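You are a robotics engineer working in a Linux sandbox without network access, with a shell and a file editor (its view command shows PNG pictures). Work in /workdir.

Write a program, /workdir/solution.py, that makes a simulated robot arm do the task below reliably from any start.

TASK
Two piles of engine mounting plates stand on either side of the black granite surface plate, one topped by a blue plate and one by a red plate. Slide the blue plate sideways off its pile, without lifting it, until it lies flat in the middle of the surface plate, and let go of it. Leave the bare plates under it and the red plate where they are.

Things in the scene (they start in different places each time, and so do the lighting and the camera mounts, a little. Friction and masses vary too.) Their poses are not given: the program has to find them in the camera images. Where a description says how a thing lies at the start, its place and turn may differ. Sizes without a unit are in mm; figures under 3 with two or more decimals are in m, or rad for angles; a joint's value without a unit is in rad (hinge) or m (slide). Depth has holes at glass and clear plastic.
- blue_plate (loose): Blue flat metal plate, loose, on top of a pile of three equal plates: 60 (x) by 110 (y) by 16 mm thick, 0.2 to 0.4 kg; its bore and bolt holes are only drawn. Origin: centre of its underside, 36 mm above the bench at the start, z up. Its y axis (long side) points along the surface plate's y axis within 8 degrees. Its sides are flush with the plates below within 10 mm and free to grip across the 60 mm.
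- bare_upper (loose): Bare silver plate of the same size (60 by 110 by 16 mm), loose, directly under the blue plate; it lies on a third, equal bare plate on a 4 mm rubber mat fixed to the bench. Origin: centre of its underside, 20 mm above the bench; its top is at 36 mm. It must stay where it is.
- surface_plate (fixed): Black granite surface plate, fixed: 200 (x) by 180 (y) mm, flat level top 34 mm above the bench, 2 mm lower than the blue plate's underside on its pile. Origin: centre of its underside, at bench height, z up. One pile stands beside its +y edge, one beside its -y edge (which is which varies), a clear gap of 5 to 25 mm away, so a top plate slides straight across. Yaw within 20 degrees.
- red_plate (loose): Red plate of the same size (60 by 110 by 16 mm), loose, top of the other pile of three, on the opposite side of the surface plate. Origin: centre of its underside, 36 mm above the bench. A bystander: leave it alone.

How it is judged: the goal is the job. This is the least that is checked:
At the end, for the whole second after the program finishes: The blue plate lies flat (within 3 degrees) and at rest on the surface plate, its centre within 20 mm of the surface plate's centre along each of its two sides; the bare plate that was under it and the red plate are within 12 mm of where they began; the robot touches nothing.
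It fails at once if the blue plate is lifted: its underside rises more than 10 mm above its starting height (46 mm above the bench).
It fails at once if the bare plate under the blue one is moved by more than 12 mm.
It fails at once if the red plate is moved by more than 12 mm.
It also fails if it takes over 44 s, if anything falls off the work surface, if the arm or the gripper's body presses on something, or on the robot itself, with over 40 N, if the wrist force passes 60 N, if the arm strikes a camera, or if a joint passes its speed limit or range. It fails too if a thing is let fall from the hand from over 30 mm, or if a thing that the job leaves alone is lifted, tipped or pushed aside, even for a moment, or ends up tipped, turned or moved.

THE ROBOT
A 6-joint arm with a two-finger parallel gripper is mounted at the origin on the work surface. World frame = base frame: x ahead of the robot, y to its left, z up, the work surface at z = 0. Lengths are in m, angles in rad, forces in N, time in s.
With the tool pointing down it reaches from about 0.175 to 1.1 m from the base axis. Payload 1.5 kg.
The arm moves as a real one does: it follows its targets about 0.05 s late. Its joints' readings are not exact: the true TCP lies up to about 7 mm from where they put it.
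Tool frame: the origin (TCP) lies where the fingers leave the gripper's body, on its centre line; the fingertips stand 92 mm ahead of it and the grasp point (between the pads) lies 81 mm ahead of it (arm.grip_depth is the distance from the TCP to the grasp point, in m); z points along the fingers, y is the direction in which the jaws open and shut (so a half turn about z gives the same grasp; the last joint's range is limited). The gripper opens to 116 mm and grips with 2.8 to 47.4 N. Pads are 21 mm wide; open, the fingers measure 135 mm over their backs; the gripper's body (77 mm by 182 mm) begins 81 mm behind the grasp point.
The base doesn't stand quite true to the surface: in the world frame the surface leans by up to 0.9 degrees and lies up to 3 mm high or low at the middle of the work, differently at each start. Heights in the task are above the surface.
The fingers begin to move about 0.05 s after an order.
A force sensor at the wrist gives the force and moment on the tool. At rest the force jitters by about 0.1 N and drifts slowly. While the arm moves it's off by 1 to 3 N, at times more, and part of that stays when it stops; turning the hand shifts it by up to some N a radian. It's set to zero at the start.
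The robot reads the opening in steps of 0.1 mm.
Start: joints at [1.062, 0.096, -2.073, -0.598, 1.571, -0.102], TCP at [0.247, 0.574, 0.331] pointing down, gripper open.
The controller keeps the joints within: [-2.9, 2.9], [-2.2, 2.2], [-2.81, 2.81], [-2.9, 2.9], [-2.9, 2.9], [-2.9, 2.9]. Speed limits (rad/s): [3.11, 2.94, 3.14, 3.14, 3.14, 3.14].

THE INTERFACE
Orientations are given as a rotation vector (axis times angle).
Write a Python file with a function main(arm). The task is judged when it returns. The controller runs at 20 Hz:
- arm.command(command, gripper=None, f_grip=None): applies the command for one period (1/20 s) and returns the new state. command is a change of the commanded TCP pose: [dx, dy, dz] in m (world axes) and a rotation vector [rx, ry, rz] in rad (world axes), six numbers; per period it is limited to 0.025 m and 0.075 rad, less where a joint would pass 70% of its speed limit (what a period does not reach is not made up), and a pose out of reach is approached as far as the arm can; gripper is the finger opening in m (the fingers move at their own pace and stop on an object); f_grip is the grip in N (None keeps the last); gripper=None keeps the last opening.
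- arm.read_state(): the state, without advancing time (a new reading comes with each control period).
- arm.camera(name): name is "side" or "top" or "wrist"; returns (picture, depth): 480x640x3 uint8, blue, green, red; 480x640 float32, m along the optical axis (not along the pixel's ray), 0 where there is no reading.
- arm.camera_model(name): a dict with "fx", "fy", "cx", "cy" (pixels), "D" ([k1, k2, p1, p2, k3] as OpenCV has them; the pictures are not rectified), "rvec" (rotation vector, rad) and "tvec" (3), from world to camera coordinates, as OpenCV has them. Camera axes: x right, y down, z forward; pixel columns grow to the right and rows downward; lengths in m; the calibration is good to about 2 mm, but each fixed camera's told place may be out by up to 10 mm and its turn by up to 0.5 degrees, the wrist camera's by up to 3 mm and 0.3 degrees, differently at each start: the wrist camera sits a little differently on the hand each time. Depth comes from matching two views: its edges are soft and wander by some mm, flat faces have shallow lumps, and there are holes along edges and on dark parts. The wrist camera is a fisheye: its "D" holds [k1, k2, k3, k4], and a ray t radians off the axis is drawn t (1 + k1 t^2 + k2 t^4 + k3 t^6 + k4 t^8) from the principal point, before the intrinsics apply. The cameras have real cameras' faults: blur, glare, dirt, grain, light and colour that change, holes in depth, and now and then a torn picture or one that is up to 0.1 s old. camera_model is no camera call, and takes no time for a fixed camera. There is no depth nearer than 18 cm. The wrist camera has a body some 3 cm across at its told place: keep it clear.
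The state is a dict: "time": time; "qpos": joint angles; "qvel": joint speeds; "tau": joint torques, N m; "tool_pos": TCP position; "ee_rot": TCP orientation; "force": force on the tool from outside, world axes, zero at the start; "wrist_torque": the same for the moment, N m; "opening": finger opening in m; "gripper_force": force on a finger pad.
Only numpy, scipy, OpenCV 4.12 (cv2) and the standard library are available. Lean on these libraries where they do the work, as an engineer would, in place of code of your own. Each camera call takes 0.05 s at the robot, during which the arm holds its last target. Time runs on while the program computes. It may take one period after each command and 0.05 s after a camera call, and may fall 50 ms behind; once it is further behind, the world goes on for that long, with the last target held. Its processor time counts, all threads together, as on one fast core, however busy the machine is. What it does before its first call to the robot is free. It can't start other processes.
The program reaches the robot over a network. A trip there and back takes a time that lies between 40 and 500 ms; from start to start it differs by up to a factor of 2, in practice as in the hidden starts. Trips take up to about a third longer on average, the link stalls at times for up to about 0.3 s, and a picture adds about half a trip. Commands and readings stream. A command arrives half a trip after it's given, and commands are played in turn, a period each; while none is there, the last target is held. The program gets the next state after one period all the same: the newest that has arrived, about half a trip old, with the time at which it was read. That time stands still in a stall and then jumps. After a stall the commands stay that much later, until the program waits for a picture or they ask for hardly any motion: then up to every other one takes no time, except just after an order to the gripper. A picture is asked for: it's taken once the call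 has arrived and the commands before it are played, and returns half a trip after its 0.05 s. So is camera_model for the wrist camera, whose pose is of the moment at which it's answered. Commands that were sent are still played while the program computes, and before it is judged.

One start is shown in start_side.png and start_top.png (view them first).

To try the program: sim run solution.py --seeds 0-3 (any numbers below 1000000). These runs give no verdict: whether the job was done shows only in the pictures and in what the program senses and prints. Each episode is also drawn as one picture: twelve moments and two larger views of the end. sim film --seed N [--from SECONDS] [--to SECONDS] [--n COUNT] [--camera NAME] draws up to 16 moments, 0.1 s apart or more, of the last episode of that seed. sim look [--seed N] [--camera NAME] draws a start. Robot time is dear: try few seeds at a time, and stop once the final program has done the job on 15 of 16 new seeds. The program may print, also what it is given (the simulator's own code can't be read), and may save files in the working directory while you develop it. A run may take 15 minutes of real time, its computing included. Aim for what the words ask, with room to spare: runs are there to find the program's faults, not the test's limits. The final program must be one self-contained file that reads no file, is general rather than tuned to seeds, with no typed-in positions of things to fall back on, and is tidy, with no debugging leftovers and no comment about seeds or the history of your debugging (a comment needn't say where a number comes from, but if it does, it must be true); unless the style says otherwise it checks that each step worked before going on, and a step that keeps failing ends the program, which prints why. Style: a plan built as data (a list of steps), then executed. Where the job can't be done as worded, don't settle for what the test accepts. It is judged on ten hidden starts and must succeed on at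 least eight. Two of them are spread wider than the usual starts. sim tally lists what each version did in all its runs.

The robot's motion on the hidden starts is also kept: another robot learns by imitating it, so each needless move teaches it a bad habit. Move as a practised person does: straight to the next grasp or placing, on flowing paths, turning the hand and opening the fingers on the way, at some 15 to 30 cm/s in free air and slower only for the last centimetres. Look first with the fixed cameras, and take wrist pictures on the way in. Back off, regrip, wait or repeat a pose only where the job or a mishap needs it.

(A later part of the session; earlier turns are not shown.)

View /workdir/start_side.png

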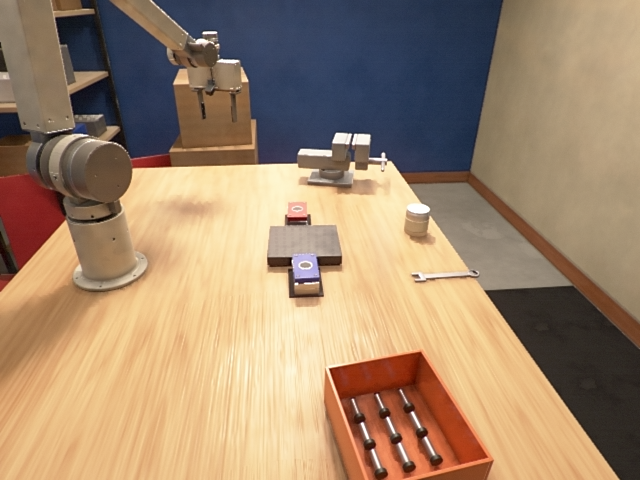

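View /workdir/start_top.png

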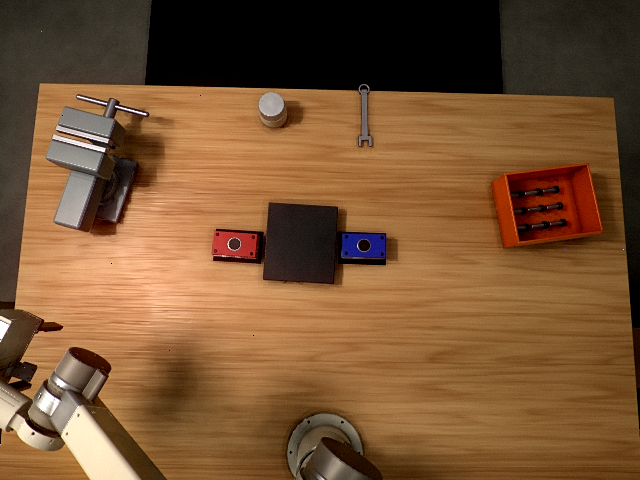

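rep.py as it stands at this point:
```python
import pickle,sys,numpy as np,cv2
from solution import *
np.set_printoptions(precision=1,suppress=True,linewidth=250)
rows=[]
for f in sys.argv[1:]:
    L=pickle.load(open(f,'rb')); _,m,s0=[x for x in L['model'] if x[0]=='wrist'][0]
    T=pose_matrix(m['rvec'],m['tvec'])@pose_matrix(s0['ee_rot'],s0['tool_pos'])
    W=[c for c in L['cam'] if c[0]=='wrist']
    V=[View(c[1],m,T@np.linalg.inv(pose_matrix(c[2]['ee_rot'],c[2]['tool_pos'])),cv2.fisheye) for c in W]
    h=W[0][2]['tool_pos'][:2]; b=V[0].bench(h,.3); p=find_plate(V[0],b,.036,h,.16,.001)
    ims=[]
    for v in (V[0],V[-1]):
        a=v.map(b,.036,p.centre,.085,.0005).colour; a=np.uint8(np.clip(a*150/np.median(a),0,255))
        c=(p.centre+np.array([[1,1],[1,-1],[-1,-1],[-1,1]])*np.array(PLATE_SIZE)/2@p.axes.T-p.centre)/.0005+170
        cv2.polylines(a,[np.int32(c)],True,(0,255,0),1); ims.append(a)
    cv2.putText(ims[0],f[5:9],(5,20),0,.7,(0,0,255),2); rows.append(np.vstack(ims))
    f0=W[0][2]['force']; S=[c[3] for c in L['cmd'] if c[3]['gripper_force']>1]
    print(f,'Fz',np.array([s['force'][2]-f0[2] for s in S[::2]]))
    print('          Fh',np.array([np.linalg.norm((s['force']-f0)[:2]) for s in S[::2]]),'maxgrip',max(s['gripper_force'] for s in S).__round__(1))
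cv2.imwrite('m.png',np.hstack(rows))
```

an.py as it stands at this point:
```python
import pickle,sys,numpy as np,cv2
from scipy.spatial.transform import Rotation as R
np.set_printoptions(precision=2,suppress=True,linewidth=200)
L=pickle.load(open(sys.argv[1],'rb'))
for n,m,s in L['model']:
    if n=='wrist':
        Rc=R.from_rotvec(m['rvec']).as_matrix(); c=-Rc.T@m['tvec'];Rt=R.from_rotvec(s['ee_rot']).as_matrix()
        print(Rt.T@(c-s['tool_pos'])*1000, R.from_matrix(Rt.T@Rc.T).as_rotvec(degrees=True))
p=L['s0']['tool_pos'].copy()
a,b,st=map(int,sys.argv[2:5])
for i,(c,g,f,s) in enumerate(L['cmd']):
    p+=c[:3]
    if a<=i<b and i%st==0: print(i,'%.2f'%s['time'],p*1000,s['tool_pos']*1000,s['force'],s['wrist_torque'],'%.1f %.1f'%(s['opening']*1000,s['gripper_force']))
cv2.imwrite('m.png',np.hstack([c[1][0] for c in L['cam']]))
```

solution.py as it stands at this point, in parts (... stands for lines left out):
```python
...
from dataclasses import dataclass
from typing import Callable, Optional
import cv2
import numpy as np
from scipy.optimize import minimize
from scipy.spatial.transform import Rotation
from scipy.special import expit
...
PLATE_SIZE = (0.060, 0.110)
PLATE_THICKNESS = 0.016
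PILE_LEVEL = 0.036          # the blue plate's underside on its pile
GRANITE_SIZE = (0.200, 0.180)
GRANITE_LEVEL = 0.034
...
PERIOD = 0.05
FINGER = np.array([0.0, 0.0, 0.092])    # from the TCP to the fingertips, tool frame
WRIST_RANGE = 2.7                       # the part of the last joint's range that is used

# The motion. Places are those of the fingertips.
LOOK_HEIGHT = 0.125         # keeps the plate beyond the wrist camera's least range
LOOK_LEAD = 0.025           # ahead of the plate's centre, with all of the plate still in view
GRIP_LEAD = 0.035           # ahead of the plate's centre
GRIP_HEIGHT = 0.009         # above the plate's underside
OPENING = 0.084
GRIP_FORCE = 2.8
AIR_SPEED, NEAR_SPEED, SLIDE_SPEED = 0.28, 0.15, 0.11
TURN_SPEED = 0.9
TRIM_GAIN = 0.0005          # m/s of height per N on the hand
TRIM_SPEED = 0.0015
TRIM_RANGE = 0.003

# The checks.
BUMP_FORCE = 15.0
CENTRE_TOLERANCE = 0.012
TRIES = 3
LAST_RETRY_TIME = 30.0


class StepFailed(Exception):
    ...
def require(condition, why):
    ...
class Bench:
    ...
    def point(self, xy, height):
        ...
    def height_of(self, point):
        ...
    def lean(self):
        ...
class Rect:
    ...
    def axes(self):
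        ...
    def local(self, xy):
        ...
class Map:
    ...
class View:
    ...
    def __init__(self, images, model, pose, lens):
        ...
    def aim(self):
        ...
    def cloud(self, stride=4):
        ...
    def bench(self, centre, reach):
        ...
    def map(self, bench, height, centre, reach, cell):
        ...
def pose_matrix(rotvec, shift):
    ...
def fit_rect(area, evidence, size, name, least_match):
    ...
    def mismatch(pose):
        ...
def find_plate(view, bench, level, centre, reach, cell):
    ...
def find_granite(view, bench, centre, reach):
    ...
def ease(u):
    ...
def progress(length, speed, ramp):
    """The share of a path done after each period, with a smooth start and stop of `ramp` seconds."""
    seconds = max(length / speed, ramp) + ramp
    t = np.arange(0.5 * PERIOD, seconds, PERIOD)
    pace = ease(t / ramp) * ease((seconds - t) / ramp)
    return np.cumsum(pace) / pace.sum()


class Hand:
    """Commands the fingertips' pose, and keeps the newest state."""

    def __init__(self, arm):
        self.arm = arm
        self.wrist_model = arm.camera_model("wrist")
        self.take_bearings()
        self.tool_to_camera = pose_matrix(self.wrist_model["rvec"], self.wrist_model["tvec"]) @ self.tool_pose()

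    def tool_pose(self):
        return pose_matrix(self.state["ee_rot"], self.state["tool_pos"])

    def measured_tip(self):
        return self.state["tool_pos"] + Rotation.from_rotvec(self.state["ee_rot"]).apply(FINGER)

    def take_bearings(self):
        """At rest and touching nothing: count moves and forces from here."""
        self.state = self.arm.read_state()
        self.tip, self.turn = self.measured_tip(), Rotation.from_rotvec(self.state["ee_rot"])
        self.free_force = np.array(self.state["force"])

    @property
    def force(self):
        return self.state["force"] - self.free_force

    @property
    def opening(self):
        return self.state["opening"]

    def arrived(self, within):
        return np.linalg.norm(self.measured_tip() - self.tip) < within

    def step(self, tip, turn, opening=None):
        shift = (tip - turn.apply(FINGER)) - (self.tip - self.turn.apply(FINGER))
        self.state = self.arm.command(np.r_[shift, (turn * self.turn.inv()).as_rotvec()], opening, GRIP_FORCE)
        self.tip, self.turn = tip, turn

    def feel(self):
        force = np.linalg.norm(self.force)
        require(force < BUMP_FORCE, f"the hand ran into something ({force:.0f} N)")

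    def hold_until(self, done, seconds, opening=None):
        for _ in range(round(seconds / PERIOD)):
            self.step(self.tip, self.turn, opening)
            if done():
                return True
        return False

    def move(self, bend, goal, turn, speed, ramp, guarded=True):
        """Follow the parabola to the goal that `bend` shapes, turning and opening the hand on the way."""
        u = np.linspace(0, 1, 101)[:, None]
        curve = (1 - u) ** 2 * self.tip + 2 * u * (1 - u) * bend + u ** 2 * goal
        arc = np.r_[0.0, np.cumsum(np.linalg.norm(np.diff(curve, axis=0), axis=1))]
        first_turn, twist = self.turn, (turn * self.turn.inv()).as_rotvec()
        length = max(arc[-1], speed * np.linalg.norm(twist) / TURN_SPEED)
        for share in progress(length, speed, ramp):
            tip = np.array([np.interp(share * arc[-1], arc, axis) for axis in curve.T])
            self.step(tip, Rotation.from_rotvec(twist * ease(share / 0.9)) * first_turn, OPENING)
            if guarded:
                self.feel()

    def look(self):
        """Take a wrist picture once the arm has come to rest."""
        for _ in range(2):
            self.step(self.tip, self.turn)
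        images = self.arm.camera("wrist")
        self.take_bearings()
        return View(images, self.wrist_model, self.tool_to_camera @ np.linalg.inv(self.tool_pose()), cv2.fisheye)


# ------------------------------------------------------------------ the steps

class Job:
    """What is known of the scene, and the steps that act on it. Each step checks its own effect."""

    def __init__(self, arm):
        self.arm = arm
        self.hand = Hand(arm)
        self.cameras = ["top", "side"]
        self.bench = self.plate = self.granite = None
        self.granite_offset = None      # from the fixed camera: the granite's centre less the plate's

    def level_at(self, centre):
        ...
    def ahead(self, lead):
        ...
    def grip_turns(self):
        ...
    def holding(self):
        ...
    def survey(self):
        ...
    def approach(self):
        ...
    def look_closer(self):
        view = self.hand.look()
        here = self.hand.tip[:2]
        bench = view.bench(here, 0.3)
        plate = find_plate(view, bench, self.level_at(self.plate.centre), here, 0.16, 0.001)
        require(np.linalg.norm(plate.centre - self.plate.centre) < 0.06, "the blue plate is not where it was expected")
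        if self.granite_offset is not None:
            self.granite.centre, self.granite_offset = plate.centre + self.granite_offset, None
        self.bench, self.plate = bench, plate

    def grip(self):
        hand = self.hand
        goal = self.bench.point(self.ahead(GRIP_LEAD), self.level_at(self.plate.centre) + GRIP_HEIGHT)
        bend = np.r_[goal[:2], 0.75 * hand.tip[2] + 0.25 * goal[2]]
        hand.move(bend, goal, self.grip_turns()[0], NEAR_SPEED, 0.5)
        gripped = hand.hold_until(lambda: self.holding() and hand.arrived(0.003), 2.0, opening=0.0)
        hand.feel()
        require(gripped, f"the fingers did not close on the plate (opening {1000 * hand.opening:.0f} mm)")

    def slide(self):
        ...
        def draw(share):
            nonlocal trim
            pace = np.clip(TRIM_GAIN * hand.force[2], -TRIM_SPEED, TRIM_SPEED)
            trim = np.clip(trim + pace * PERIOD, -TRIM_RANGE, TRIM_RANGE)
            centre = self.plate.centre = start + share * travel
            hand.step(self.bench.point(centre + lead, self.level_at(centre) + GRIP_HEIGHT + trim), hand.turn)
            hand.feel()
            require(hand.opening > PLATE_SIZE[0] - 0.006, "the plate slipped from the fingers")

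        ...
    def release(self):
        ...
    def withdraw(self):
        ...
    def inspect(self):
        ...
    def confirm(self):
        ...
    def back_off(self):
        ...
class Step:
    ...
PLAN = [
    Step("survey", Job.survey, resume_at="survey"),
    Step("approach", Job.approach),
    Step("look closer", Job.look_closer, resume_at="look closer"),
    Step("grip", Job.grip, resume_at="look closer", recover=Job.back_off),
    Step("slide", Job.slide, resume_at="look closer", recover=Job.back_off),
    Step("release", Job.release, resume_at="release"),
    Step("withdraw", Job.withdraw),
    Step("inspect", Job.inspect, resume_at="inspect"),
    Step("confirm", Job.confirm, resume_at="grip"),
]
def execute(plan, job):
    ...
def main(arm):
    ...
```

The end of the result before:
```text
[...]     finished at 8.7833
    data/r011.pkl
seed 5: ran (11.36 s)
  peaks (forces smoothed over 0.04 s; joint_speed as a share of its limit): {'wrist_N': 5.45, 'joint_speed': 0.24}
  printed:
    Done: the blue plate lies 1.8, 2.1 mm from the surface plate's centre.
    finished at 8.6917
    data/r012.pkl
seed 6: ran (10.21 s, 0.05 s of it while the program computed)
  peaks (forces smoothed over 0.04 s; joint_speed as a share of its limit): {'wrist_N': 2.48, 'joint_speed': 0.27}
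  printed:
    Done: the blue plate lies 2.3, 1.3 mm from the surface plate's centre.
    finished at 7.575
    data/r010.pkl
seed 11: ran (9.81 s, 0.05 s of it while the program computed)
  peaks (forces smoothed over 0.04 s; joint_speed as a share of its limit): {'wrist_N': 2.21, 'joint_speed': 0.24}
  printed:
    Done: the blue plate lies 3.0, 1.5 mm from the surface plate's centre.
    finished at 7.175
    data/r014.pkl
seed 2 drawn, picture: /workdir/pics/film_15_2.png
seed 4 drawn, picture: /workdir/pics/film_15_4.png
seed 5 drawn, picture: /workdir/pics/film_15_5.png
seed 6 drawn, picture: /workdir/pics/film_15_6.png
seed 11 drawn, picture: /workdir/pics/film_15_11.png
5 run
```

```bash
cd /workdir; python3 rep.py data/r01[0-4].pkl; python3 an.py data/r013.pkl 60 190 2 | cut -c1-130; python3 rep.py data/r01[0-4].pkl >/dev/null
```

View /workdir/m.png

```text
data/r010.pkl Fz [-0.4  0.4  0.5  2.1  0.8 -0.1 -1.4 -3.1 -2.4 -2.8 -1.6 -2.3 -1.9  2.3 -1.5 -0.4 -0.6 -0.9 -1.  -0.2 -0.3 -0.6]
          Fh [0.8 0.6 1.2 1.  0.7 0.8 1.1 1.5 1.  1.3 0.4 0.9 0.9 1.1 0.1 1.2 0.8 0.6 0.5 0.5 0.6 0.5] maxgrip 2.8
data/r011.pkl Fz [-0.3 -0.2 -0.2 -0.1 -0.2  0.2 -0.7 -1.5 -1.2 -1.3 -1.1 -1.4 -0.5 -1.3  1.   0.4 -1.1 -0.2 -0.5 -1.4 -1.  -0.5 -1. ]
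          Fh [0.3 0.3 0.2 0.4 0.9 1.2 0.8 1.2 1.5 0.3 0.6 1.1 1.2 0.  0.9 0.8 1.1 0.8 1.  0.4 0.4 0.8 0.2] maxgrip 2.8
data/r012.pkl Fz [-0.7 -1.  -1.1 -1.9 -2.  -2.7 -2.  -1.4 -2.  -2.4 -2.8 -2.2 -2.2 -1.6 -0.6 -1.   5.1  5.5  4.6 -0.9 -1.9 -2.3 -2.1 -2.3 -2.4 -2.2 -1.9 -1.4 -1.4 -1.5]
          Fh [0.3 0.2 0.6 0.7 1.3 1.5 1.3 0.9 0.3 1.2 1.2 0.7 0.3 0.8 0.7 1.2 1.2 1.9 2.4 0.3 0.2 0.2 0.3 0.3 0.2 0.2 0.3 0.5 0.3 0.3] maxgrip 2.8
data/r013.pkl Fz [ 0.   0.7  0.1 -1.4 -1.8 -2.  -2.  -2.1 -2.  -1.6 -1.4 -2.1 -0.5 -0.  -2.3 -1.3 -1.5 -1.9 -1.8 -1.9 -1.5 -1.8 -1.5 -1.6 -1.6 -1.5 -1.6 -1.5  0.9  0.8]
          Fh [0.4 0.1 0.3 0.9 0.5 0.5 0.4 0.7 0.3 0.9 1.5 1.2 1.8 0.4 0.5 1.4 0.7 0.9 0.4 0.8 0.3 0.3 0.2 0.3 0.2 0.3 0.2 0.3 0.6 0.4] maxgrip 2.8
data/r014.pkl Fz [-0.7  0.3  0.4 -2.2 -2.9 -3.3 -2.5 -1.8 -2.4 -1.7 -2.4 -1.1 -1.4 -1.  -0.8 -1.3 -1.9 -1.9 -0.5 -1.   0.1  0.6]
          Fh [1.2 0.2 1.3 0.8 0.3 1.3 1.5 1.  0.9 0.8 1.2 0.9 0.6 1.4 1.3 0.1 0.8 0.4 0.9 0.7 0.2 0.5] maxgrip 2.8
[ 66.71  -3.75 -86.66] [-10.13 -10.13  89.54]
60 3.27 [ 385.03 -186.79  248.84] [ 375.12 -154.8   254.45] [ 0.04  0.13 -1.24] [-0.  0.  0.] 84.0 0.0
62 3.38 [ 389.89 -213.41  241.7 ] [ 380.09 -181.37  248.38] [-0.89 -0.5   1.45] [-0.  0. -0.] 84.0 0.0
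64 3.48 [ 394.37 -238.02  234.1 ] [ 385.07 -207.76  241.6 ] [-1.24  0.16 -0.38] [-0.01  0.   -0.  ] 84.0 0.0
66 3.58 [ 397.87 -257.21  227.26] [ 389.8  -232.73  234.13] [ 1.01 -0.02  0.65] [-0.05 -0.01 -0.  ] 84.0 0.0
68 3.67 [ 400.1  -269.42  222.33] [ 393.6  -252.87  226.97] [-0.56 -2.34  0.64] [-0.06 -0.    0.01] 84.0 0.0
70 3.77 [ 401.13 -275.03  219.86] [ 396.08 -265.91  221.6 ] [-0.85  0.26 -0.1 ] [-0.05  0.    0.  ] 84.0 0.0
72 3.88 [ 401.33 -276.17  219.36] [ 398.16 -272.58  219.39] [-0.18 -0.03  0.37] [-0.04  0.    0.  ] 84.0 0.0
74 3.98 [ 401.33 -276.17  219.36] [ 399.77 -274.57  219.74] [0.16 0.15 0.01] [-0.01 -0.   -0.  ] 84.0 0.0
76 4.22 [ 401.18 -276.03  218.89] [ 400.85 -275.48  220.85] [0.03 0.14 0.09] [ 0.    0.   -0.01] 84.0 0.0
78 4.32 [ 400.29 -275.25  215.83] [ 401.13 -275.72  220.45] [-0.04  0.19  0.19] [ 0.    0.01 -0.  ] 84.0 0.0
80 4.42 [ 398.69 -273.84  208.65] [ 401.92 -276.43  219.4 ] [-0.61 -0.17  0.12] [0.01 0.01 0.  ] 84.0 0.0
82 4.52 [ 396.98 -272.33  197.18] [ 402.65 -277.09  215.24] [-0.53 -0.12  2.01] [-0.02 -0.03  0.01] 84.0 0.0
84 4.62 [ 395.67 -271.18  182.81] [ 400.42 -275.05  203.24] [ 0.   -0.92  1.79] [0.01 0.01 0.  ] 84.0 0.0
86 4.72 [ 394.87 -270.49  167.86] [ 398.35 -273.16  187.85] [ 0.57 -0.72  1.5 ] [ 0.01  0.01 -0.01] 84.0 0.0
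88 4.82 [ 394.44 -270.11  153.04] [ 397.29 -272.19  171.97] [ 0.78  1.26 -0.25] [ 0.01  0.   -0.  ] 84.0 0.0
90 4.91 [ 394.25 -269.94  140.22] [ 396.89 -271.81  157.92] [-0.09 -0.8  -0.65] [-0. -0. -0.] 84.0 0.0
92 5.02 [ 394.17 -269.88  131.32] [ 396.5  -271.45  142.78] [-0.63 -0.35 -1.12] [ 0. -0.  0.] 84.0 0.0
94 5.12 [ 394.16 -269.87  126.79] [ 396.14 -271.13  132.56] [ 0.07 -0.84 -1.02] [-0.01 -0.   -0.  ] 84.0 0.0
96 5.22 [ 394.16 -269.87  125.65] [ 395.52 -270.57  127.21] [ 0.01 -0.15 -1.06] [-0.   -0.   -0.01] 84.0 0.0
98 5.32 [ 394.16 -269.87  125.64] [ 395.06 -270.14  126.22] [0.23 0.05 0.02] [-0.01 -0.01  0.  ] 84.0 0.0
100 5.41 [ 394.16 -269.87  125.64] [ 394.74 -269.85  125.99] [-0.22  0.27  0.11] [-0.01 -0.   -0.01] 82.5 0.0
102 5.52 [ 394.16 -269.87  125.64] [ 394.48 -269.62  125.8 ] [-0.27 -0.08  0.24] [-0.01 -0.01 -0.01] 70.9 0.0
104 5.62 [ 394.16 -269.87  125.64] [ 394.33 -269.48  125.7 ] [ 0.3  -0.28  0.13] [-0.04 -0.05 -0.  ] 60.1 2.8
106 5.72 [ 394.25 -269.62  125.66] [ 394.32 -269.47  125.69] [-0.01 -0.1   0.81] [-0.01  0.    0.02] 60.1 2.8
108 5.82 [ 394.83 -267.98  125.73] [ 394.32 -269.47  125.7 ] [ 0.2  -0.15  0.24] [-0.03 -0.02  0.01] 60.1 2.8
110 5.91 [ 396.22 -264.07  125.77] [ 394.   -269.15  125.82] [ 0.09 -1.08 -1.27] [-0.07 -0.01  0.01] 60.1 2.8
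112 6.02 [ 398.51 -257.61  125.81] [ 394.55 -265.9   125.88] [-0.41 -0.58 -1.7 ] [-0.09  0.02 -0.01] 60.1 2.8
114 6.12 [ 401.6  -248.89  125.9 ] [ 397.2  -259.28  126.22] [-0.3  -0.65 -1.83] [-0.07  0.01 -0.  ] 60.1 2.8
116 6.22 [ 405.19 -238.77  126.  ] [ 400.8  -250.    126.48] [-0.05 -0.53 -1.87] [-0.05  0.   -0.01] 60.1 2.8
118 6.31 [ 408.87 -228.4   126.1 ] [ 404.49 -240.09  126.66] [-0.1   0.48 -1.96] [-0.03  0.01 -0.01] 60.1 2.8
120 6.42 [ 412.54 -218.03  125.78] [ 408.79 -228.26  126.83] [-0.22 -0.46 -1.9 ] [-0.03  0.01  0.01] 60.1 2.8
122 6.52 [ 416.22 -207.67  125.45] [ 412.64 -217.79  126.72] [ 0.48 -0.84 -1.47] [-0.03  0.03 -0.  ] 60.1 2.8
124 6.62 [ 419.89 -197.3   125.11] [ 416.36 -207.54  126.34] [-0.36 -1.65 -1.3 ] [-0.08  0.09  0.01] 60.1 2.8
126 6.72 [ 423.57 -186.93  124.79] [ 420.05 -197.33  126.03] [ 1.06  0.11 -1.95] [-0.09  0.08  0.01] 60.1 2.8
128 6.82 [ 427.25 -176.56  124.64] [ 423.68 -186.94  125.68] [ 1.66  0.2  -0.39] [-0.07  0.06  0.  ] 60.1 2.8
130 6.92 [ 430.92 -166.2   124.81] [ 427.26 -176.55  125.42] [-0.22 -0.63  0.08] [-0.05  0.07  0.01] 60.1 2.8
132 7.02 [ 434.6  -155.83  125.01] [ 430.96 -166.22  125.48] [ 0.38 -0.14 -2.15] [-0.06  0.03  0.02] 60.1 2.8
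134 7.12 [ 438.2  -145.66  125.1 ] [ 434.56 -155.81  125.69] [ 1.22  0.12 -1.21] [-0.04  0.02  0.  ] 60.1 2.8
136 7.21 [ 441.34 -136.81  125.19] [ 437.83 -146.37  125.81] [ 0.53  0.14 -1.35] [-0.02 -0.01 -0.  ] 60.1 2.8
138 7.32 [ 443.69 -130.19  125.27] [ 441.08 -136.27  125.81] [-1.01 -0.36 -1.74] [-0.01 -0.    0.  ] 60.1 2.8
140 7.42 [ 445.14 -126.11  125.26] [ 443.19 -129.24  125.81] [ 0.26 -0.4  -1.65] [ 0. -0. -0.] 60.1 2.8
142 7.52 [ 445.77 -124.33  125.21] [ 444.41 -124.97  125.81] [ 0.49  0.29 -1.78] [-0.01 -0.   -0.  ] 60.1 2.8
144 7.62 [ 445.88 -124.03  125.13] [ 444.9  -123.24  125.81] [ 0.19 -0.28 -1.35] [-0.02  0.   -0.  ] 60.1 2.8
146 7.72 [ 445.88 -124.03  125.05] [ 444.95 -123.08  125.81] [ 0.2  -0.15 -1.66] [-0.02 -0.04  0.02] 60.1 2.8
148 7.82 [ 445.88 -124.03  124.96] [ 445.06 -123.13  125.95] [-0.19 -0.05 -1.35] [ 0.01  0.05 -0.01] 60.1 2.8
150 7.92 [ 445.88 -124.03  124.88] [ 445.09 -123.14  125.99] [-0.35 -0.07 -1.48] [ 0.01  0.06 -0.03] 60.1 2.8
152 8.02 [ 445.88 -124.03  124.81] [ 445.13 -123.16  126.03] [-0.26 -0.06 -1.44] [ 0.01  0.07 -0.02] 60.1 2.8
154 8.12 [ 445.88 -124.03  124.73] [ 445.17 -123.18  126.08] [-0.17  0.1  -1.41] [ 0.02  0.07 -0.01] 60.1 2.8
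156 8.22 [ 445.88 -124.03  124.65] [ 445.17 -123.15  125.93] [ 0.08 -0.3  -1.45] [-0.04 -0.    0.02] 60.1 2.8
158 8.32 [ 445.88 -124.03  124.57] [ 445.51 -123.3   125.62] [-0.13  0.12 -1.4 ] [ 0.    0.07 -0.02] 60.1 2.8
160 8.42 [ 445.88 -124.03  124.5 ] [ 445.93 -123.48  125.5 ] [-0.59  0.14  1.05] [ 0.07  0.27 -0.02] 60.1 2.8
162 8.52 [ 445.88 -124.03  124.5 ] [ 446.18 -123.59  125.52] [-0.45  0.08  0.94] [ 0.06  0.24 -0.02] 60.1 2.8
164 8.61 [ 445.88 -124.03  124.5 ] [ 446.32 -123.65  125.57] [ 0.08 -0.16 -0.17] [-0.01  0.01  0.  ] 66.3 0.0
166 8.72 [ 445.88 -124.03  125.27] [ 446.37 -123.67  125.59] [ 0.11 -0.09 -0.03] [-0.    0.01 -0.01] 79.4 0.0
168 8.82 [ 445.88 -124.03  130.16] [ 446.37 -123.67  125.59] [ 0.21 -0.12 -0.09] [-0. -0. -0.] 83.4 0.0
170 8.92 [ 445.88 -124.03  141.01] [ 445.94 -123.49  127.61] [-0.17  0.05 -1.08] [-0.02  0.01 -0.01] 83.9 0.0
172 9.02 [ 445.88 -124.03  157.19] [ 445.6  -123.34  137.21] [-0.88 -0.13 -0.59] [-0.02 -0.   -0.  ] 84.0 0.0
174 9.12 [ 445.88 -124.03  175.66] [ 445.3  -123.21  153.31] [ 0.16 -0.48 -0.18] [-0.01  0.01  0.01] 84.0 0.0
176 9.22 [ 445.88 -124.03  191.85] [ 445.51 -123.29  172.82] [ 0.96  0.12 -1.9 ] [0.   0.   0.01] 84.0 0.0
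178 9.32 [ 445.88 -124.03  202.69] [ 446.31 -123.64  191.37] [ 0.11 -0.43  0.63] [-0.  0. -0.] 84.0 0.0
180 9.41 [ 445.88 -124.03  207.58] [ 446.9  -123.9   203.44] [0.24 0.8  1.15] [-0.    0.    0.01] 84.0 0.0
182 9.52 [ 445.88 -124.03  208.35] [ 446.93 -123.91  209.63] [-0.12 -0.45  0.31] [-0.01  0.   -0.  ] 84.0 0.0
184 9.61 [ 445.88 -124.03  208.35] [ 446.5  -123.73  209.69] [-0.11 -0.05 -0.19] [-0.    0.01 -0.  ] 84.0 0.0
186 9.91 [ 445.46 -125.41  208.45] [ 446.3  -123.64  209.44] [-0.01 -0.13  0.07] [ 0.  0. -0.] 84.0 0.0
188 10.01 [ 442.87 -133.94  209.08] [ 446.14 -123.86  209.34] [-0.06  0.94  0.51] [ 0.05 -0.02 -0.01] 84.0 0.0
```

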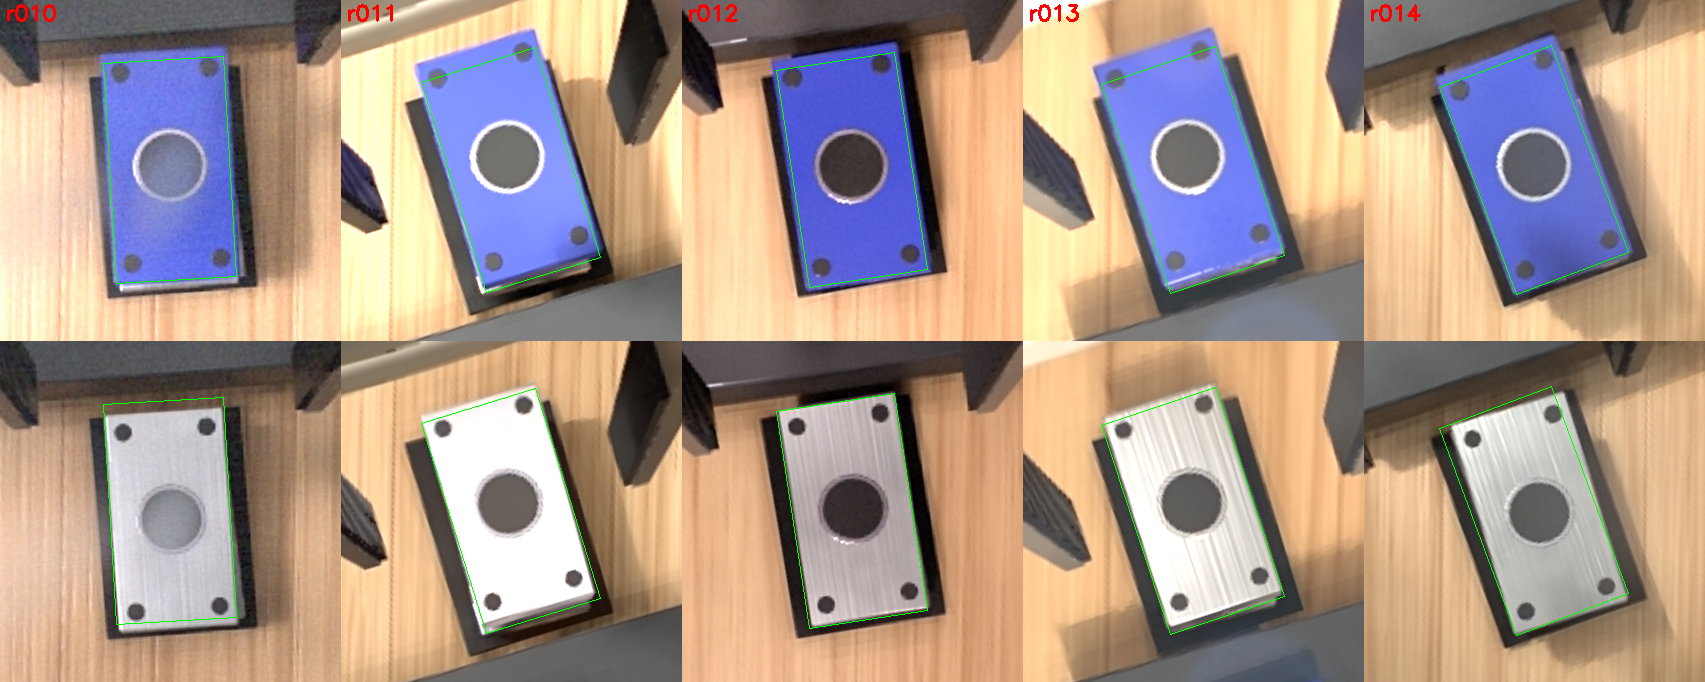

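```bash
cd /workdir; python3 - <<'E'
s=open('solution.py').read()
def rep(a,b):
    global s
    assert s.count(a)==1,a
    s=s.replace(a,b)
rep("GRIP_LEAD = 0.035 ","GRIP_LEAD = 0.040 ")
rep("""TRIM_GAIN = 0.0005          # m/s of height per N on the hand
TRIM_SPEED = 0.0015
""","""SEAT_FORCE = 1.0            # aimed for on the granite; on the pile the hand aims to add no load
TRIM_GAIN = 0.0007          # m/s of height per N of force error
TRIM_SPEED = 0.002
""")
rep("BUMP_FORCE = 15.0","BUMP_FORCE = 20.0")
rep("np.clip(TRIM_GAIN * hand.force[2], ","np.clip(TRIM_GAIN * (hand.force[2] - SEAT_FORCE * share), ")
rep("""        images = self.arm.camera("wrist")
""","""        images = self.arm.camera("wrist")
        self.state = self.arm.read_state()
        require(self.arrived(0.012), "the arm has not reached the place to look from")
""")
rep('''"""Take a wrist picture once the arm has come to rest."""''','''"""Check that the last move has arrived, and take a wrist picture there."""''')
rep("""less the plate's
""","""less the plate's
        self.grip_height = GRIP_HEIGHT
""")
rep("self.level_at(self.plate.centre) + GRIP_HEIGHT","self.level_at(self.plate.centre) + self.grip_height")
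rep("self.level_at(centre) + GRIP_HEIGHT","self.level_at(centre) + self.grip_height")
rep("""        hand.feel()
        require(gripped""","""        hand.feel()
        if hand.opening < PLATE_SIZE[0] / 2:    # the fingers passed over the plate: aim lower next time
            self.grip_height -= 0.004
        require(gripped""")
rep("self.plate.centre) < 0.06,","self.plate.centre) < 0.08,")
rep("Each step checks its own effect.","A step that fails raises StepFailed.")
open('solution.py','w').write(s)
E
cat solution.py - > fault1.py <<'E'
GRIP_HEIGHT = 0.0185
_sv = Job.survey
def sv(self):
    _sv(self); self.granite_offset += (0.018, 0.005)
PLAN[0] = Step("survey", sv, resume_at="survey")
E
cat solution.py - > fault2.py <<'E'
WRIST_RANGE = 0.5
_main = main
def main(arm):
    class P:
        def __getattr__(s, n): return getattr(arm, n)
        def camera(s, n):
            a, b = arm.camera(n)
            return (a * 0, b) if n == 'top' else (a, b)
    _main(P())
E
sim run fault1.py --seeds 3; sim run fault2.py --seeds 25
```

```text
seed 3: ran (19.17 s)
  peaks (forces smoothed over 0.04 s; joint_speed as a share of its limit): {'wrist_N': 3.73, 'joint_speed': 0.27}
  printed:
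    Step 'grip' failed: the fingers did not close on the plate (opening 0 mm).
    Step 'confirm' failed: the blue plate lies 20.7, 3.4 mm from the surface plate's centre.
    Done: the blue plate lies 2.0, 0.6 mm from the surface plate's centre.
seed 3 drawn, picture: /workdir/pics/film_16_3.png
1 run
seed 25: ran (10.5 s)
  peaks (forces smoothed over 0.04 s; joint_speed as a share of its limit): {'wrist_N': 3.52, 'joint_speed': 0.23}
  printed:
    Step 'survey' failed: nothing blue is to be seen.
    Done: the blue plate lies 3.9, -3.7 mm from the surface plate's centre.
seed 25 drawn, picture: /workdir/pics/film_17_25.png
1 run
```

View /workdir/pics/film_16_3.png

View /workdir/pics/film_17_25.png

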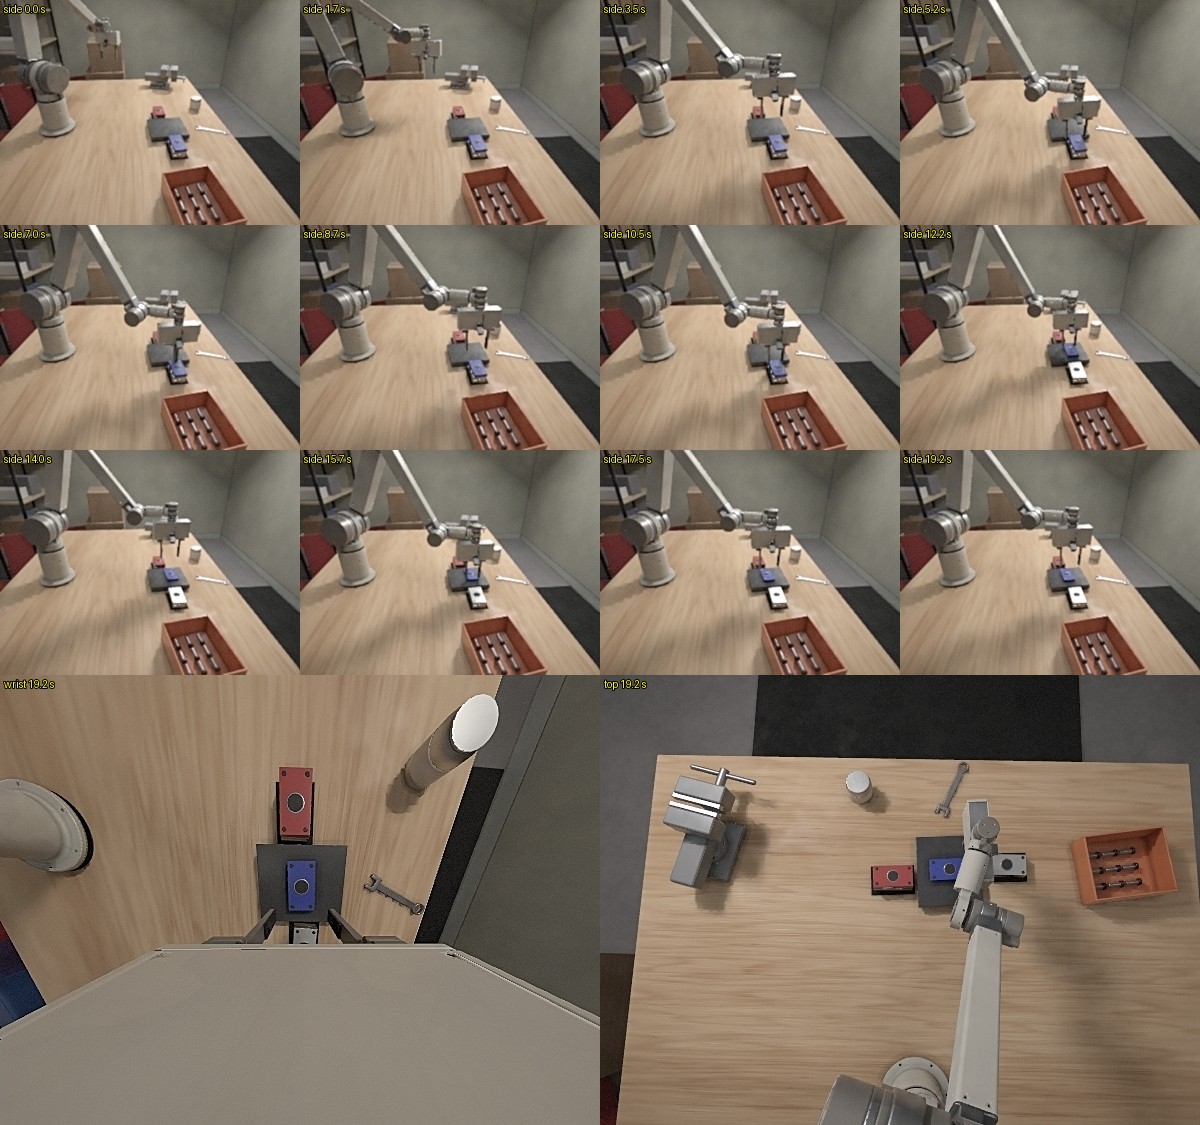

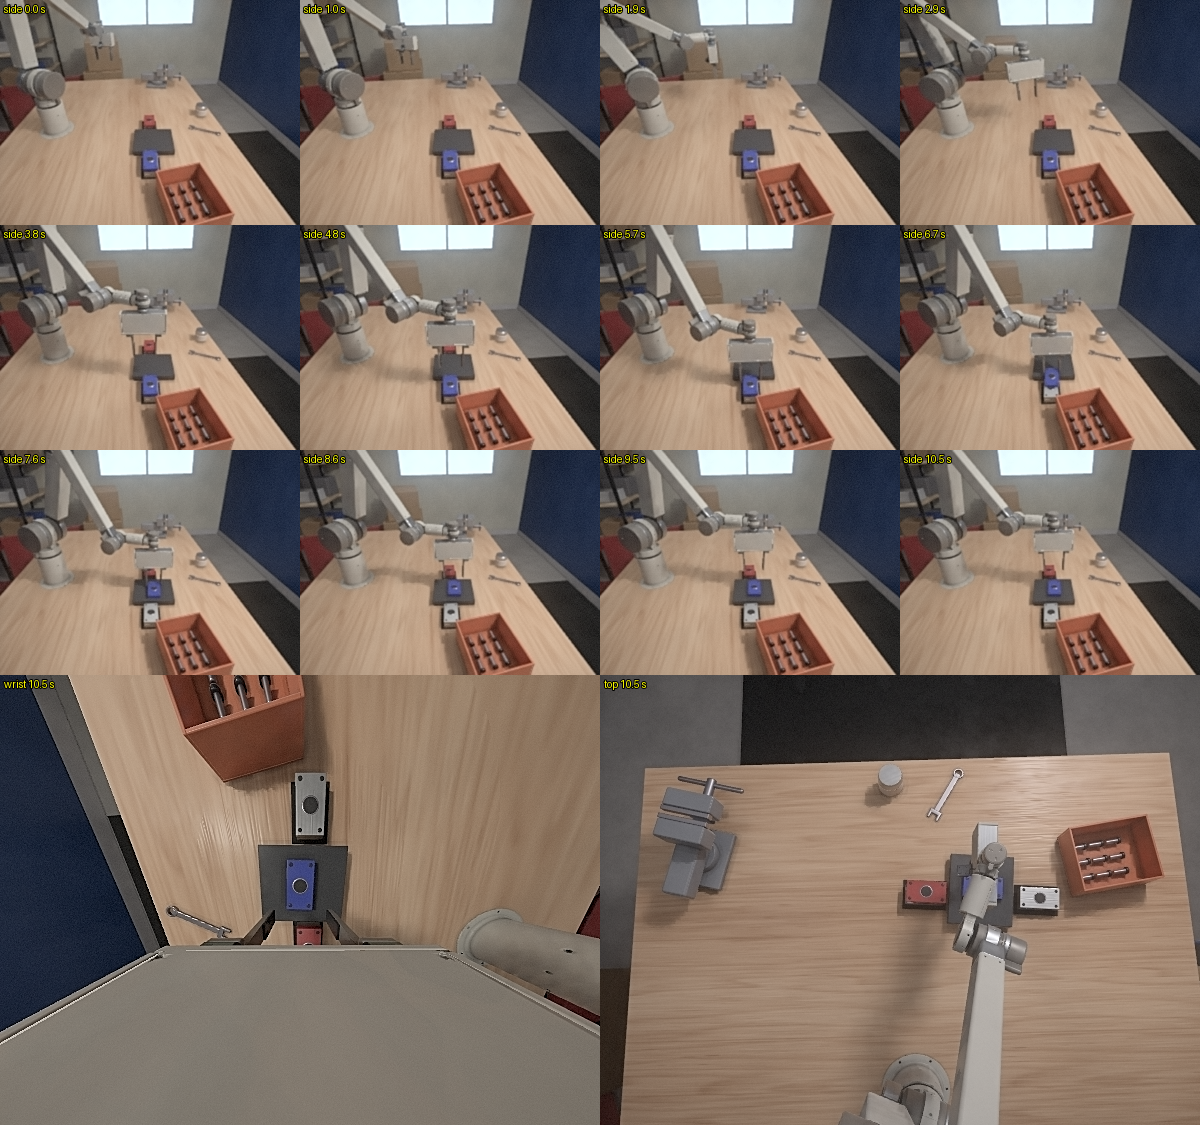

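```bash
cd /workdir; sim run solution.py --seeds 1000-1007
```

```text
seed 1000: ran (9.57 s, 0.05 s of it while the program computed)
  peaks (forces smoothed over 0.04 s; joint_speed as a share of its limit): {'wrist_N': 2.5, 'joint_speed': 0.23}
  printed:
    Done: the blue plate lies 5.1, 1.5 mm from the surface plate's centre.
seed 1001: ran (10.32 s)
  peaks (forces smoothed over 0.04 s; joint_speed as a share of its limit): {'wrist_N': 3.65, 'joint_speed': 0.3}
  printed:
    Done: the blue plate lies 5.4, -1.3 mm from the surface plate's centre.
seed 1002: ran (9.47 s, 0.05 s of it while the program computed)
  peaks (forces smoothed over 0.04 s; joint_speed as a share of its limit): {'wrist_N': 2.31, 'joint_speed': 0.26}
  printed:
    Done: the blue plate lies 3.7, -0.6 mm from the surface plate's centre.
seed 1003: ran (10.62 s)
  peaks (forces smoothed over 0.04 s; joint_speed as a share of its limit): {'wrist_N': 2.95, 'joint_speed': 0.28}
  printed:
    Done: the blue plate lies 3.9, 0.0 mm from the surface plate's centre.
seed 1004: ran (9.11 s, 0.05 s of it while the program computed)
  peaks (forces smoothed over 0.04 s; joint_speed as a share of its limit): {'wrist_N': 2.64, 'joint_speed': 0.24}
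  printed:
    Done: the blue plate lies 0.6, 0.6 mm from the surface plate's centre.
seed 1005: ran (8.52 s, 0.05 s of it while the program computed)
  peaks (forces smoothed over 0.04 s; joint_speed as a share of its limit): {'wrist_N': 4.57, 'joint_speed': 0.34}
  printed:
    Done: the blue plate lies 2.1, 1.6 mm from the surface plate's centre.
seed 1006: ran (9.79 s)
  peaks (forces smoothed over 0.04 s; joint_speed as a share of its limit): {'wrist_N': 2.96, 'joint_speed': 0.23}
  printed:
    Done: the blue plate lies -0.7, 5.6 mm from the surface plate's centre.
seed 1007: ran (9.04 s)
  peaks (forces smoothed over 0.04 s; joint_speed as a share of its limit): {'wrist_N': 4.44, 'joint_speed': 0.2}
  printed:
    Done: the blue plate lies 3.1, 1.8 mm from the surface plate's centre.
seed 1000 drawn, picture: /workdir/pics/film_25_1000.png
seed 1001 drawn, picture: /workdir/pics/film_25_1001.png
seed 1002 drawn, picture: /workdir/pics/film_25_1002.png
seed 1003 drawn, picture: /workdir/pics/film_25_1003.png
seed 1004 drawn, picture: /workdir/pics/film_25_1004.png
seed 1005 drawn, picture: /workdir/pics/film_25_1005.png
seed 1006 drawn, picture: /workdir/pics/film_25_1006.png
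seed 1007 drawn, picture: /workdir/pics/film_25_1007.png
8 run
```

```bash
cd /workdir; sim run solution.py --seeds 1008-1015 | grep -v drawn; python3 -c "
import cv2,glob,numpy as np
I=[]
for s in range(1000,1016):
    im=cv2.imread(glob.glob(f'pics/film_*_{s}.png')[0]); a=np.hstack([im[720:980,200:400],im[770:1030,760:1090]]); cv2.putText(a,str(s),(5,20),0,.6,(0,255,0),2); I.append(a)
cv2.imwrite('m.png',np.vstack([np.hstack(I[i:i+4]) for i in range(0,16,4)]))"; sim tally
```

View /workdir/m.png

```text
seed 1008: ran (8.49 s)
  peaks (forces smoothed over 0.04 s; joint_speed as a share of its limit): {'wrist_N': 1.54, 'joint_speed': 0.42}
  printed:
    Done: the blue plate lies 3.4, 2.1 mm from the surface plate's centre.
seed 1009: ran (10.04 s)
  peaks (forces smoothed over 0.04 s; joint_speed as a share of its limit): {'wrist_N': 5.37, 'joint_speed': 0.23}
  printed:
    Done: the blue plate lies 3.0, 0.6 mm from the surface plate's centre.
seed 1010: ran (9.11 s, 0.06 s of it while the program computed)
  peaks (forces smoothed over 0.04 s; joint_speed as a share of its limit): {'wrist_N': 3.77, 'joint_speed': 0.37}
  printed:
    Done: the blue plate lies 1.8, 0.9 mm from the surface plate's centre.
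seed 1011: ran (8.76 s)
  peaks (forces smoothed over 0.04 s; joint_speed as a share of its limit): {'wrist_N': 3.45, 'joint_speed': 0.2}
  printed:
    Done: the blue plate lies 0.8, 2.1 mm from the surface plate's centre.
seed 1012: ran (8.98 s, 0.05 s of it while the program computed)
  peaks (forces smoothed over 0.04 s; joint_speed as a share of its limit): {'wrist_N': 2.31, 'joint_speed': 0.35}
  printed:
    Done: the blue plate lies -0.7, 1.1 mm from the surface plate's centre.
seed 1013: ran (10.56 s, 0.05 s of it while the program computed)
  peaks (forces smoothed over 0.04 s; joint_speed as a share of its limit): {'wrist_N': 3.03, 'joint_speed': 0.26}
  printed:
    Done: the blue plate lies 2.8, -1.0 mm from the surface plate's centre.
seed 1014: ran (8.48 s)
  peaks (forces smoothed over 0.04 s; joint_speed as a share of its limit): {'wrist_N': 4.02, 'joint_speed': 0.43}
  printed:
    Done: the blue plate lies 1.9, 0.1 mm from the surface plate's centre.
seed 1015: ran (9.67 s)
  peaks (forces smoothed over 0.04 s; joint_speed as a share of its limit): {'wrist_N': 2.56, 'joint_speed': 0.22}
  printed:
    Done: the blue plate lies 3.2, 0.7 mm from the surface plate's centre.
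8 run
version 1, probe0.py: 1 runs, on seeds 0; peak wrist force 0 N, highest fall 0 mm, largest shift of a thing to be left alone 0 mm
version 2, dev.py: 2 runs, on seeds 0-1; peak wrist force 13 N, highest fall 0 mm, largest shift of a thing to be left alone 0 mm
version 3, dev.py: 2 runs, on seeds 0,5; peak wrist force 12 N, highest fall 0 mm, largest shift of a thing to be left alone 0 mm
version 4, dev.py: 5 runs, on seeds 2-6; peak wrist force 38 N, highest fall 0 mm, largest shift of a thing to be left alone 0 mm
version 5, dev.py: 5 runs, on seeds 2,4-6,11; peak wrist force 6 N, highest fall 0 mm, largest shift of a thing to be left alone 0 mm
version 6, fault1.py: 1 runs, on seeds 3; peak wrist force 4 N, highest fall 0 mm, largest shift of a thing to be left alone 0 mm
version 7, fault2.py: 1 runs, on seeds 25; peak wrist force 4 N, highest fall 0 mm, largest shift of a thing to be left alone 0 mm
version 8, solution.py as it stands: 16 runs, on seeds 1000-1015; peak wrist force 5 N, highest fall 0 mm, largest shift of a thing to be left alone 0 mm
```

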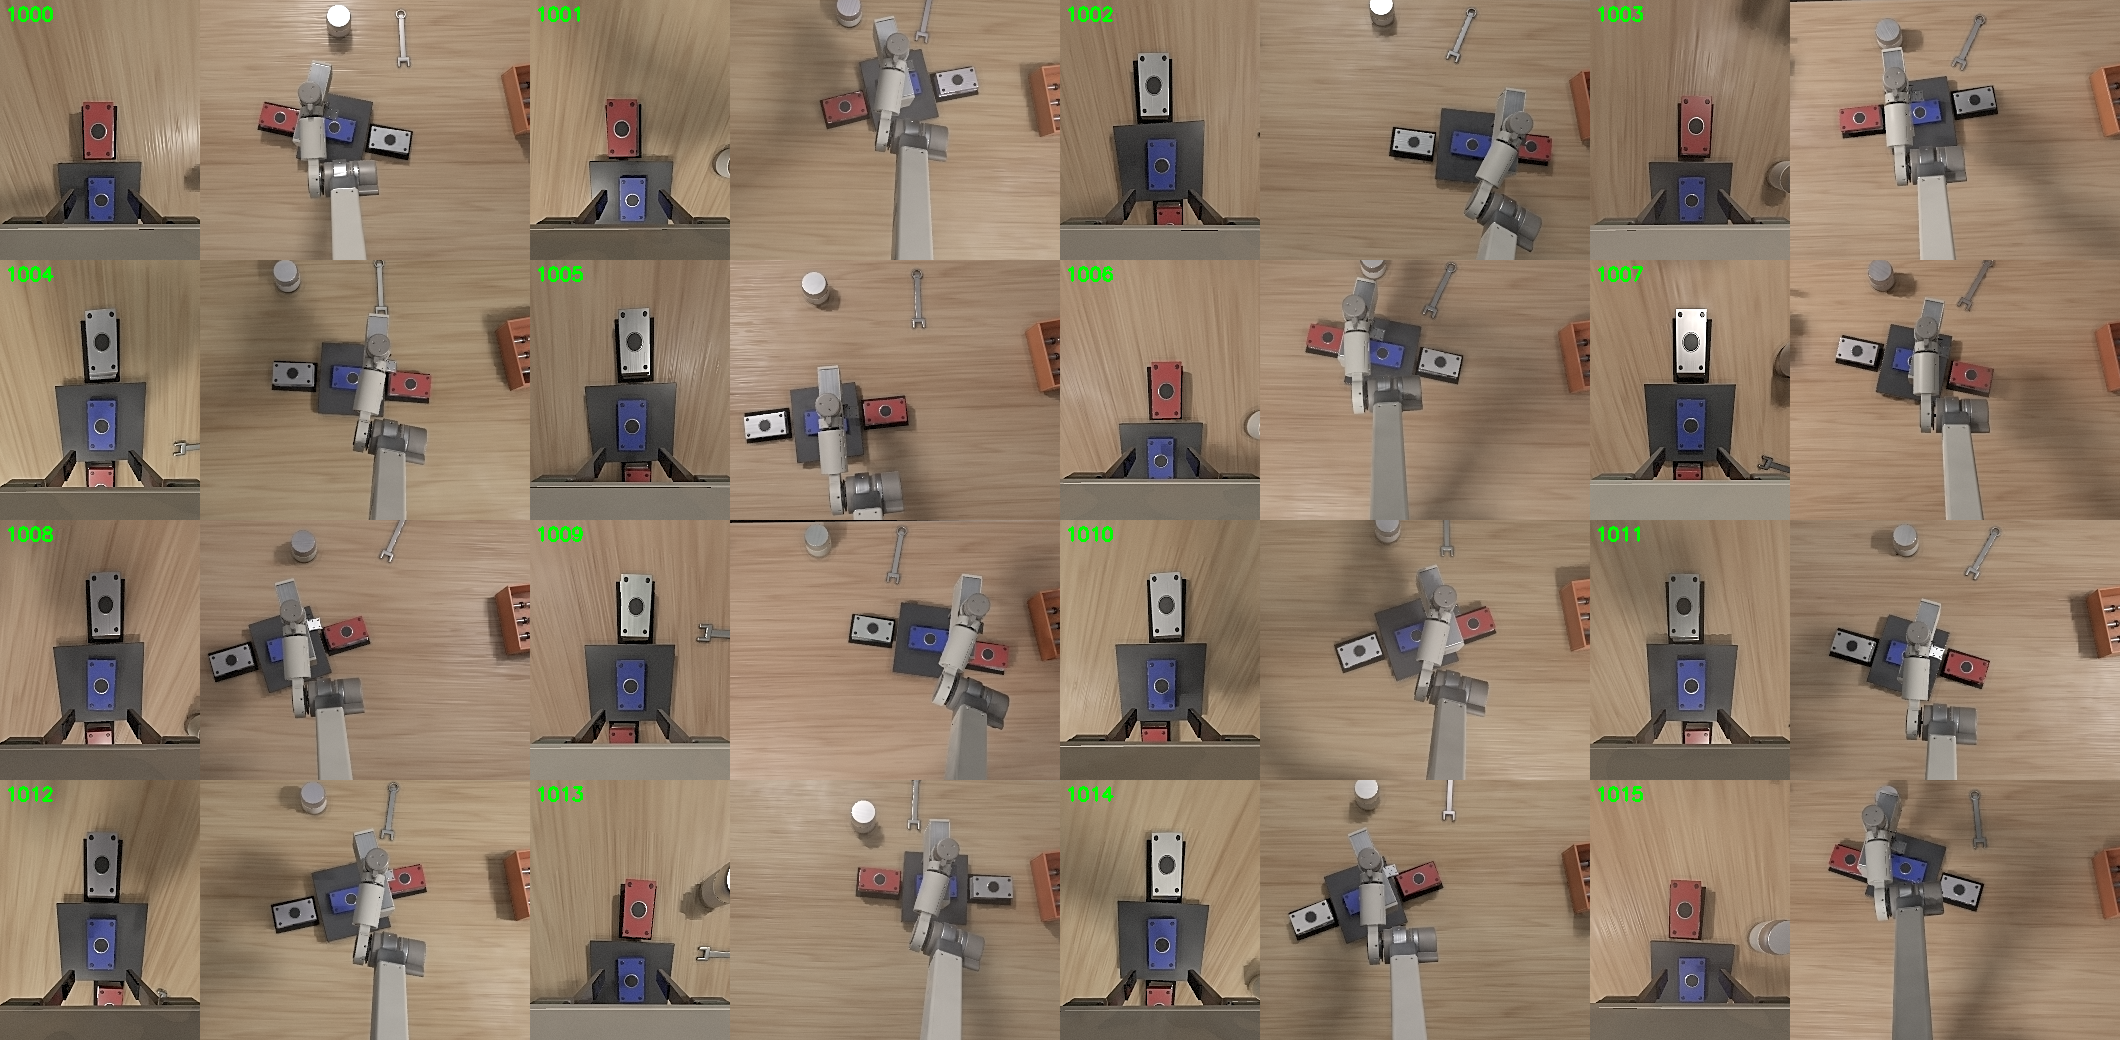

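```bash
cd /workdir; python3 - <<'E'
import pickle,glob,numpy as np,cv2
from solution import *
for f in sorted(glob.glob('data/r0*.pkl'))[4:]:
    L=pickle.load(open(f,'rb')); m=[x for x in L['model'] if x[0]=='top'][0][1]
    v=View(L['cam'][0][1],m,pose_matrix(m['rvec'],m['tvec']),cv2); b=v.bench(v.aim(),.45); c=v.cloud(1); h=c[:,2]-c[:,:2]@(b.a,b.b)-b.c
    k=(c[:,0]>.78)&(c[:,0]<1)&(abs(c[:,1]-.1)<.2)&(h>.07); top=np.percentile(h[k],90); k&=h>top-.01
    print('cyl h %.3f x %.3f..%.3f y %.3f'%(top,*np.percentile(c[k,0],[1,99]),c[k,1].mean()))
E
rm -f dev.py fault?.py exp?.py t?.py old0.py percep.py probe0.py wrap*.txt; grep -n -i "seed\|open(" solution.py; ls
```

```text
cyl h 0.082 x 0.782..0.839 y 0.105
cyl h 0.084 x 0.846..0.898 y 0.085
cyl h 0.084 x 0.805..0.864 y 0.141
cyl h 0.082 x 0.811..0.868 y 0.168
cyl h 0.084 x 0.780..0.830 y 0.195
cyl h 0.083 x 0.780..0.829 y 0.196
cyl h 0.085 x 0.846..0.900 y 0.088
cyl h 0.082 x 0.782..0.841 y 0.106
cyl h 0.083 x 0.805..0.863 y 0.142
cyl h 0.081 x 0.812..0.871 y 0.153
an.py
data
looks
m.png
m2.png
pics
rep.py
solution.py
start_side.png
start_top.png
```

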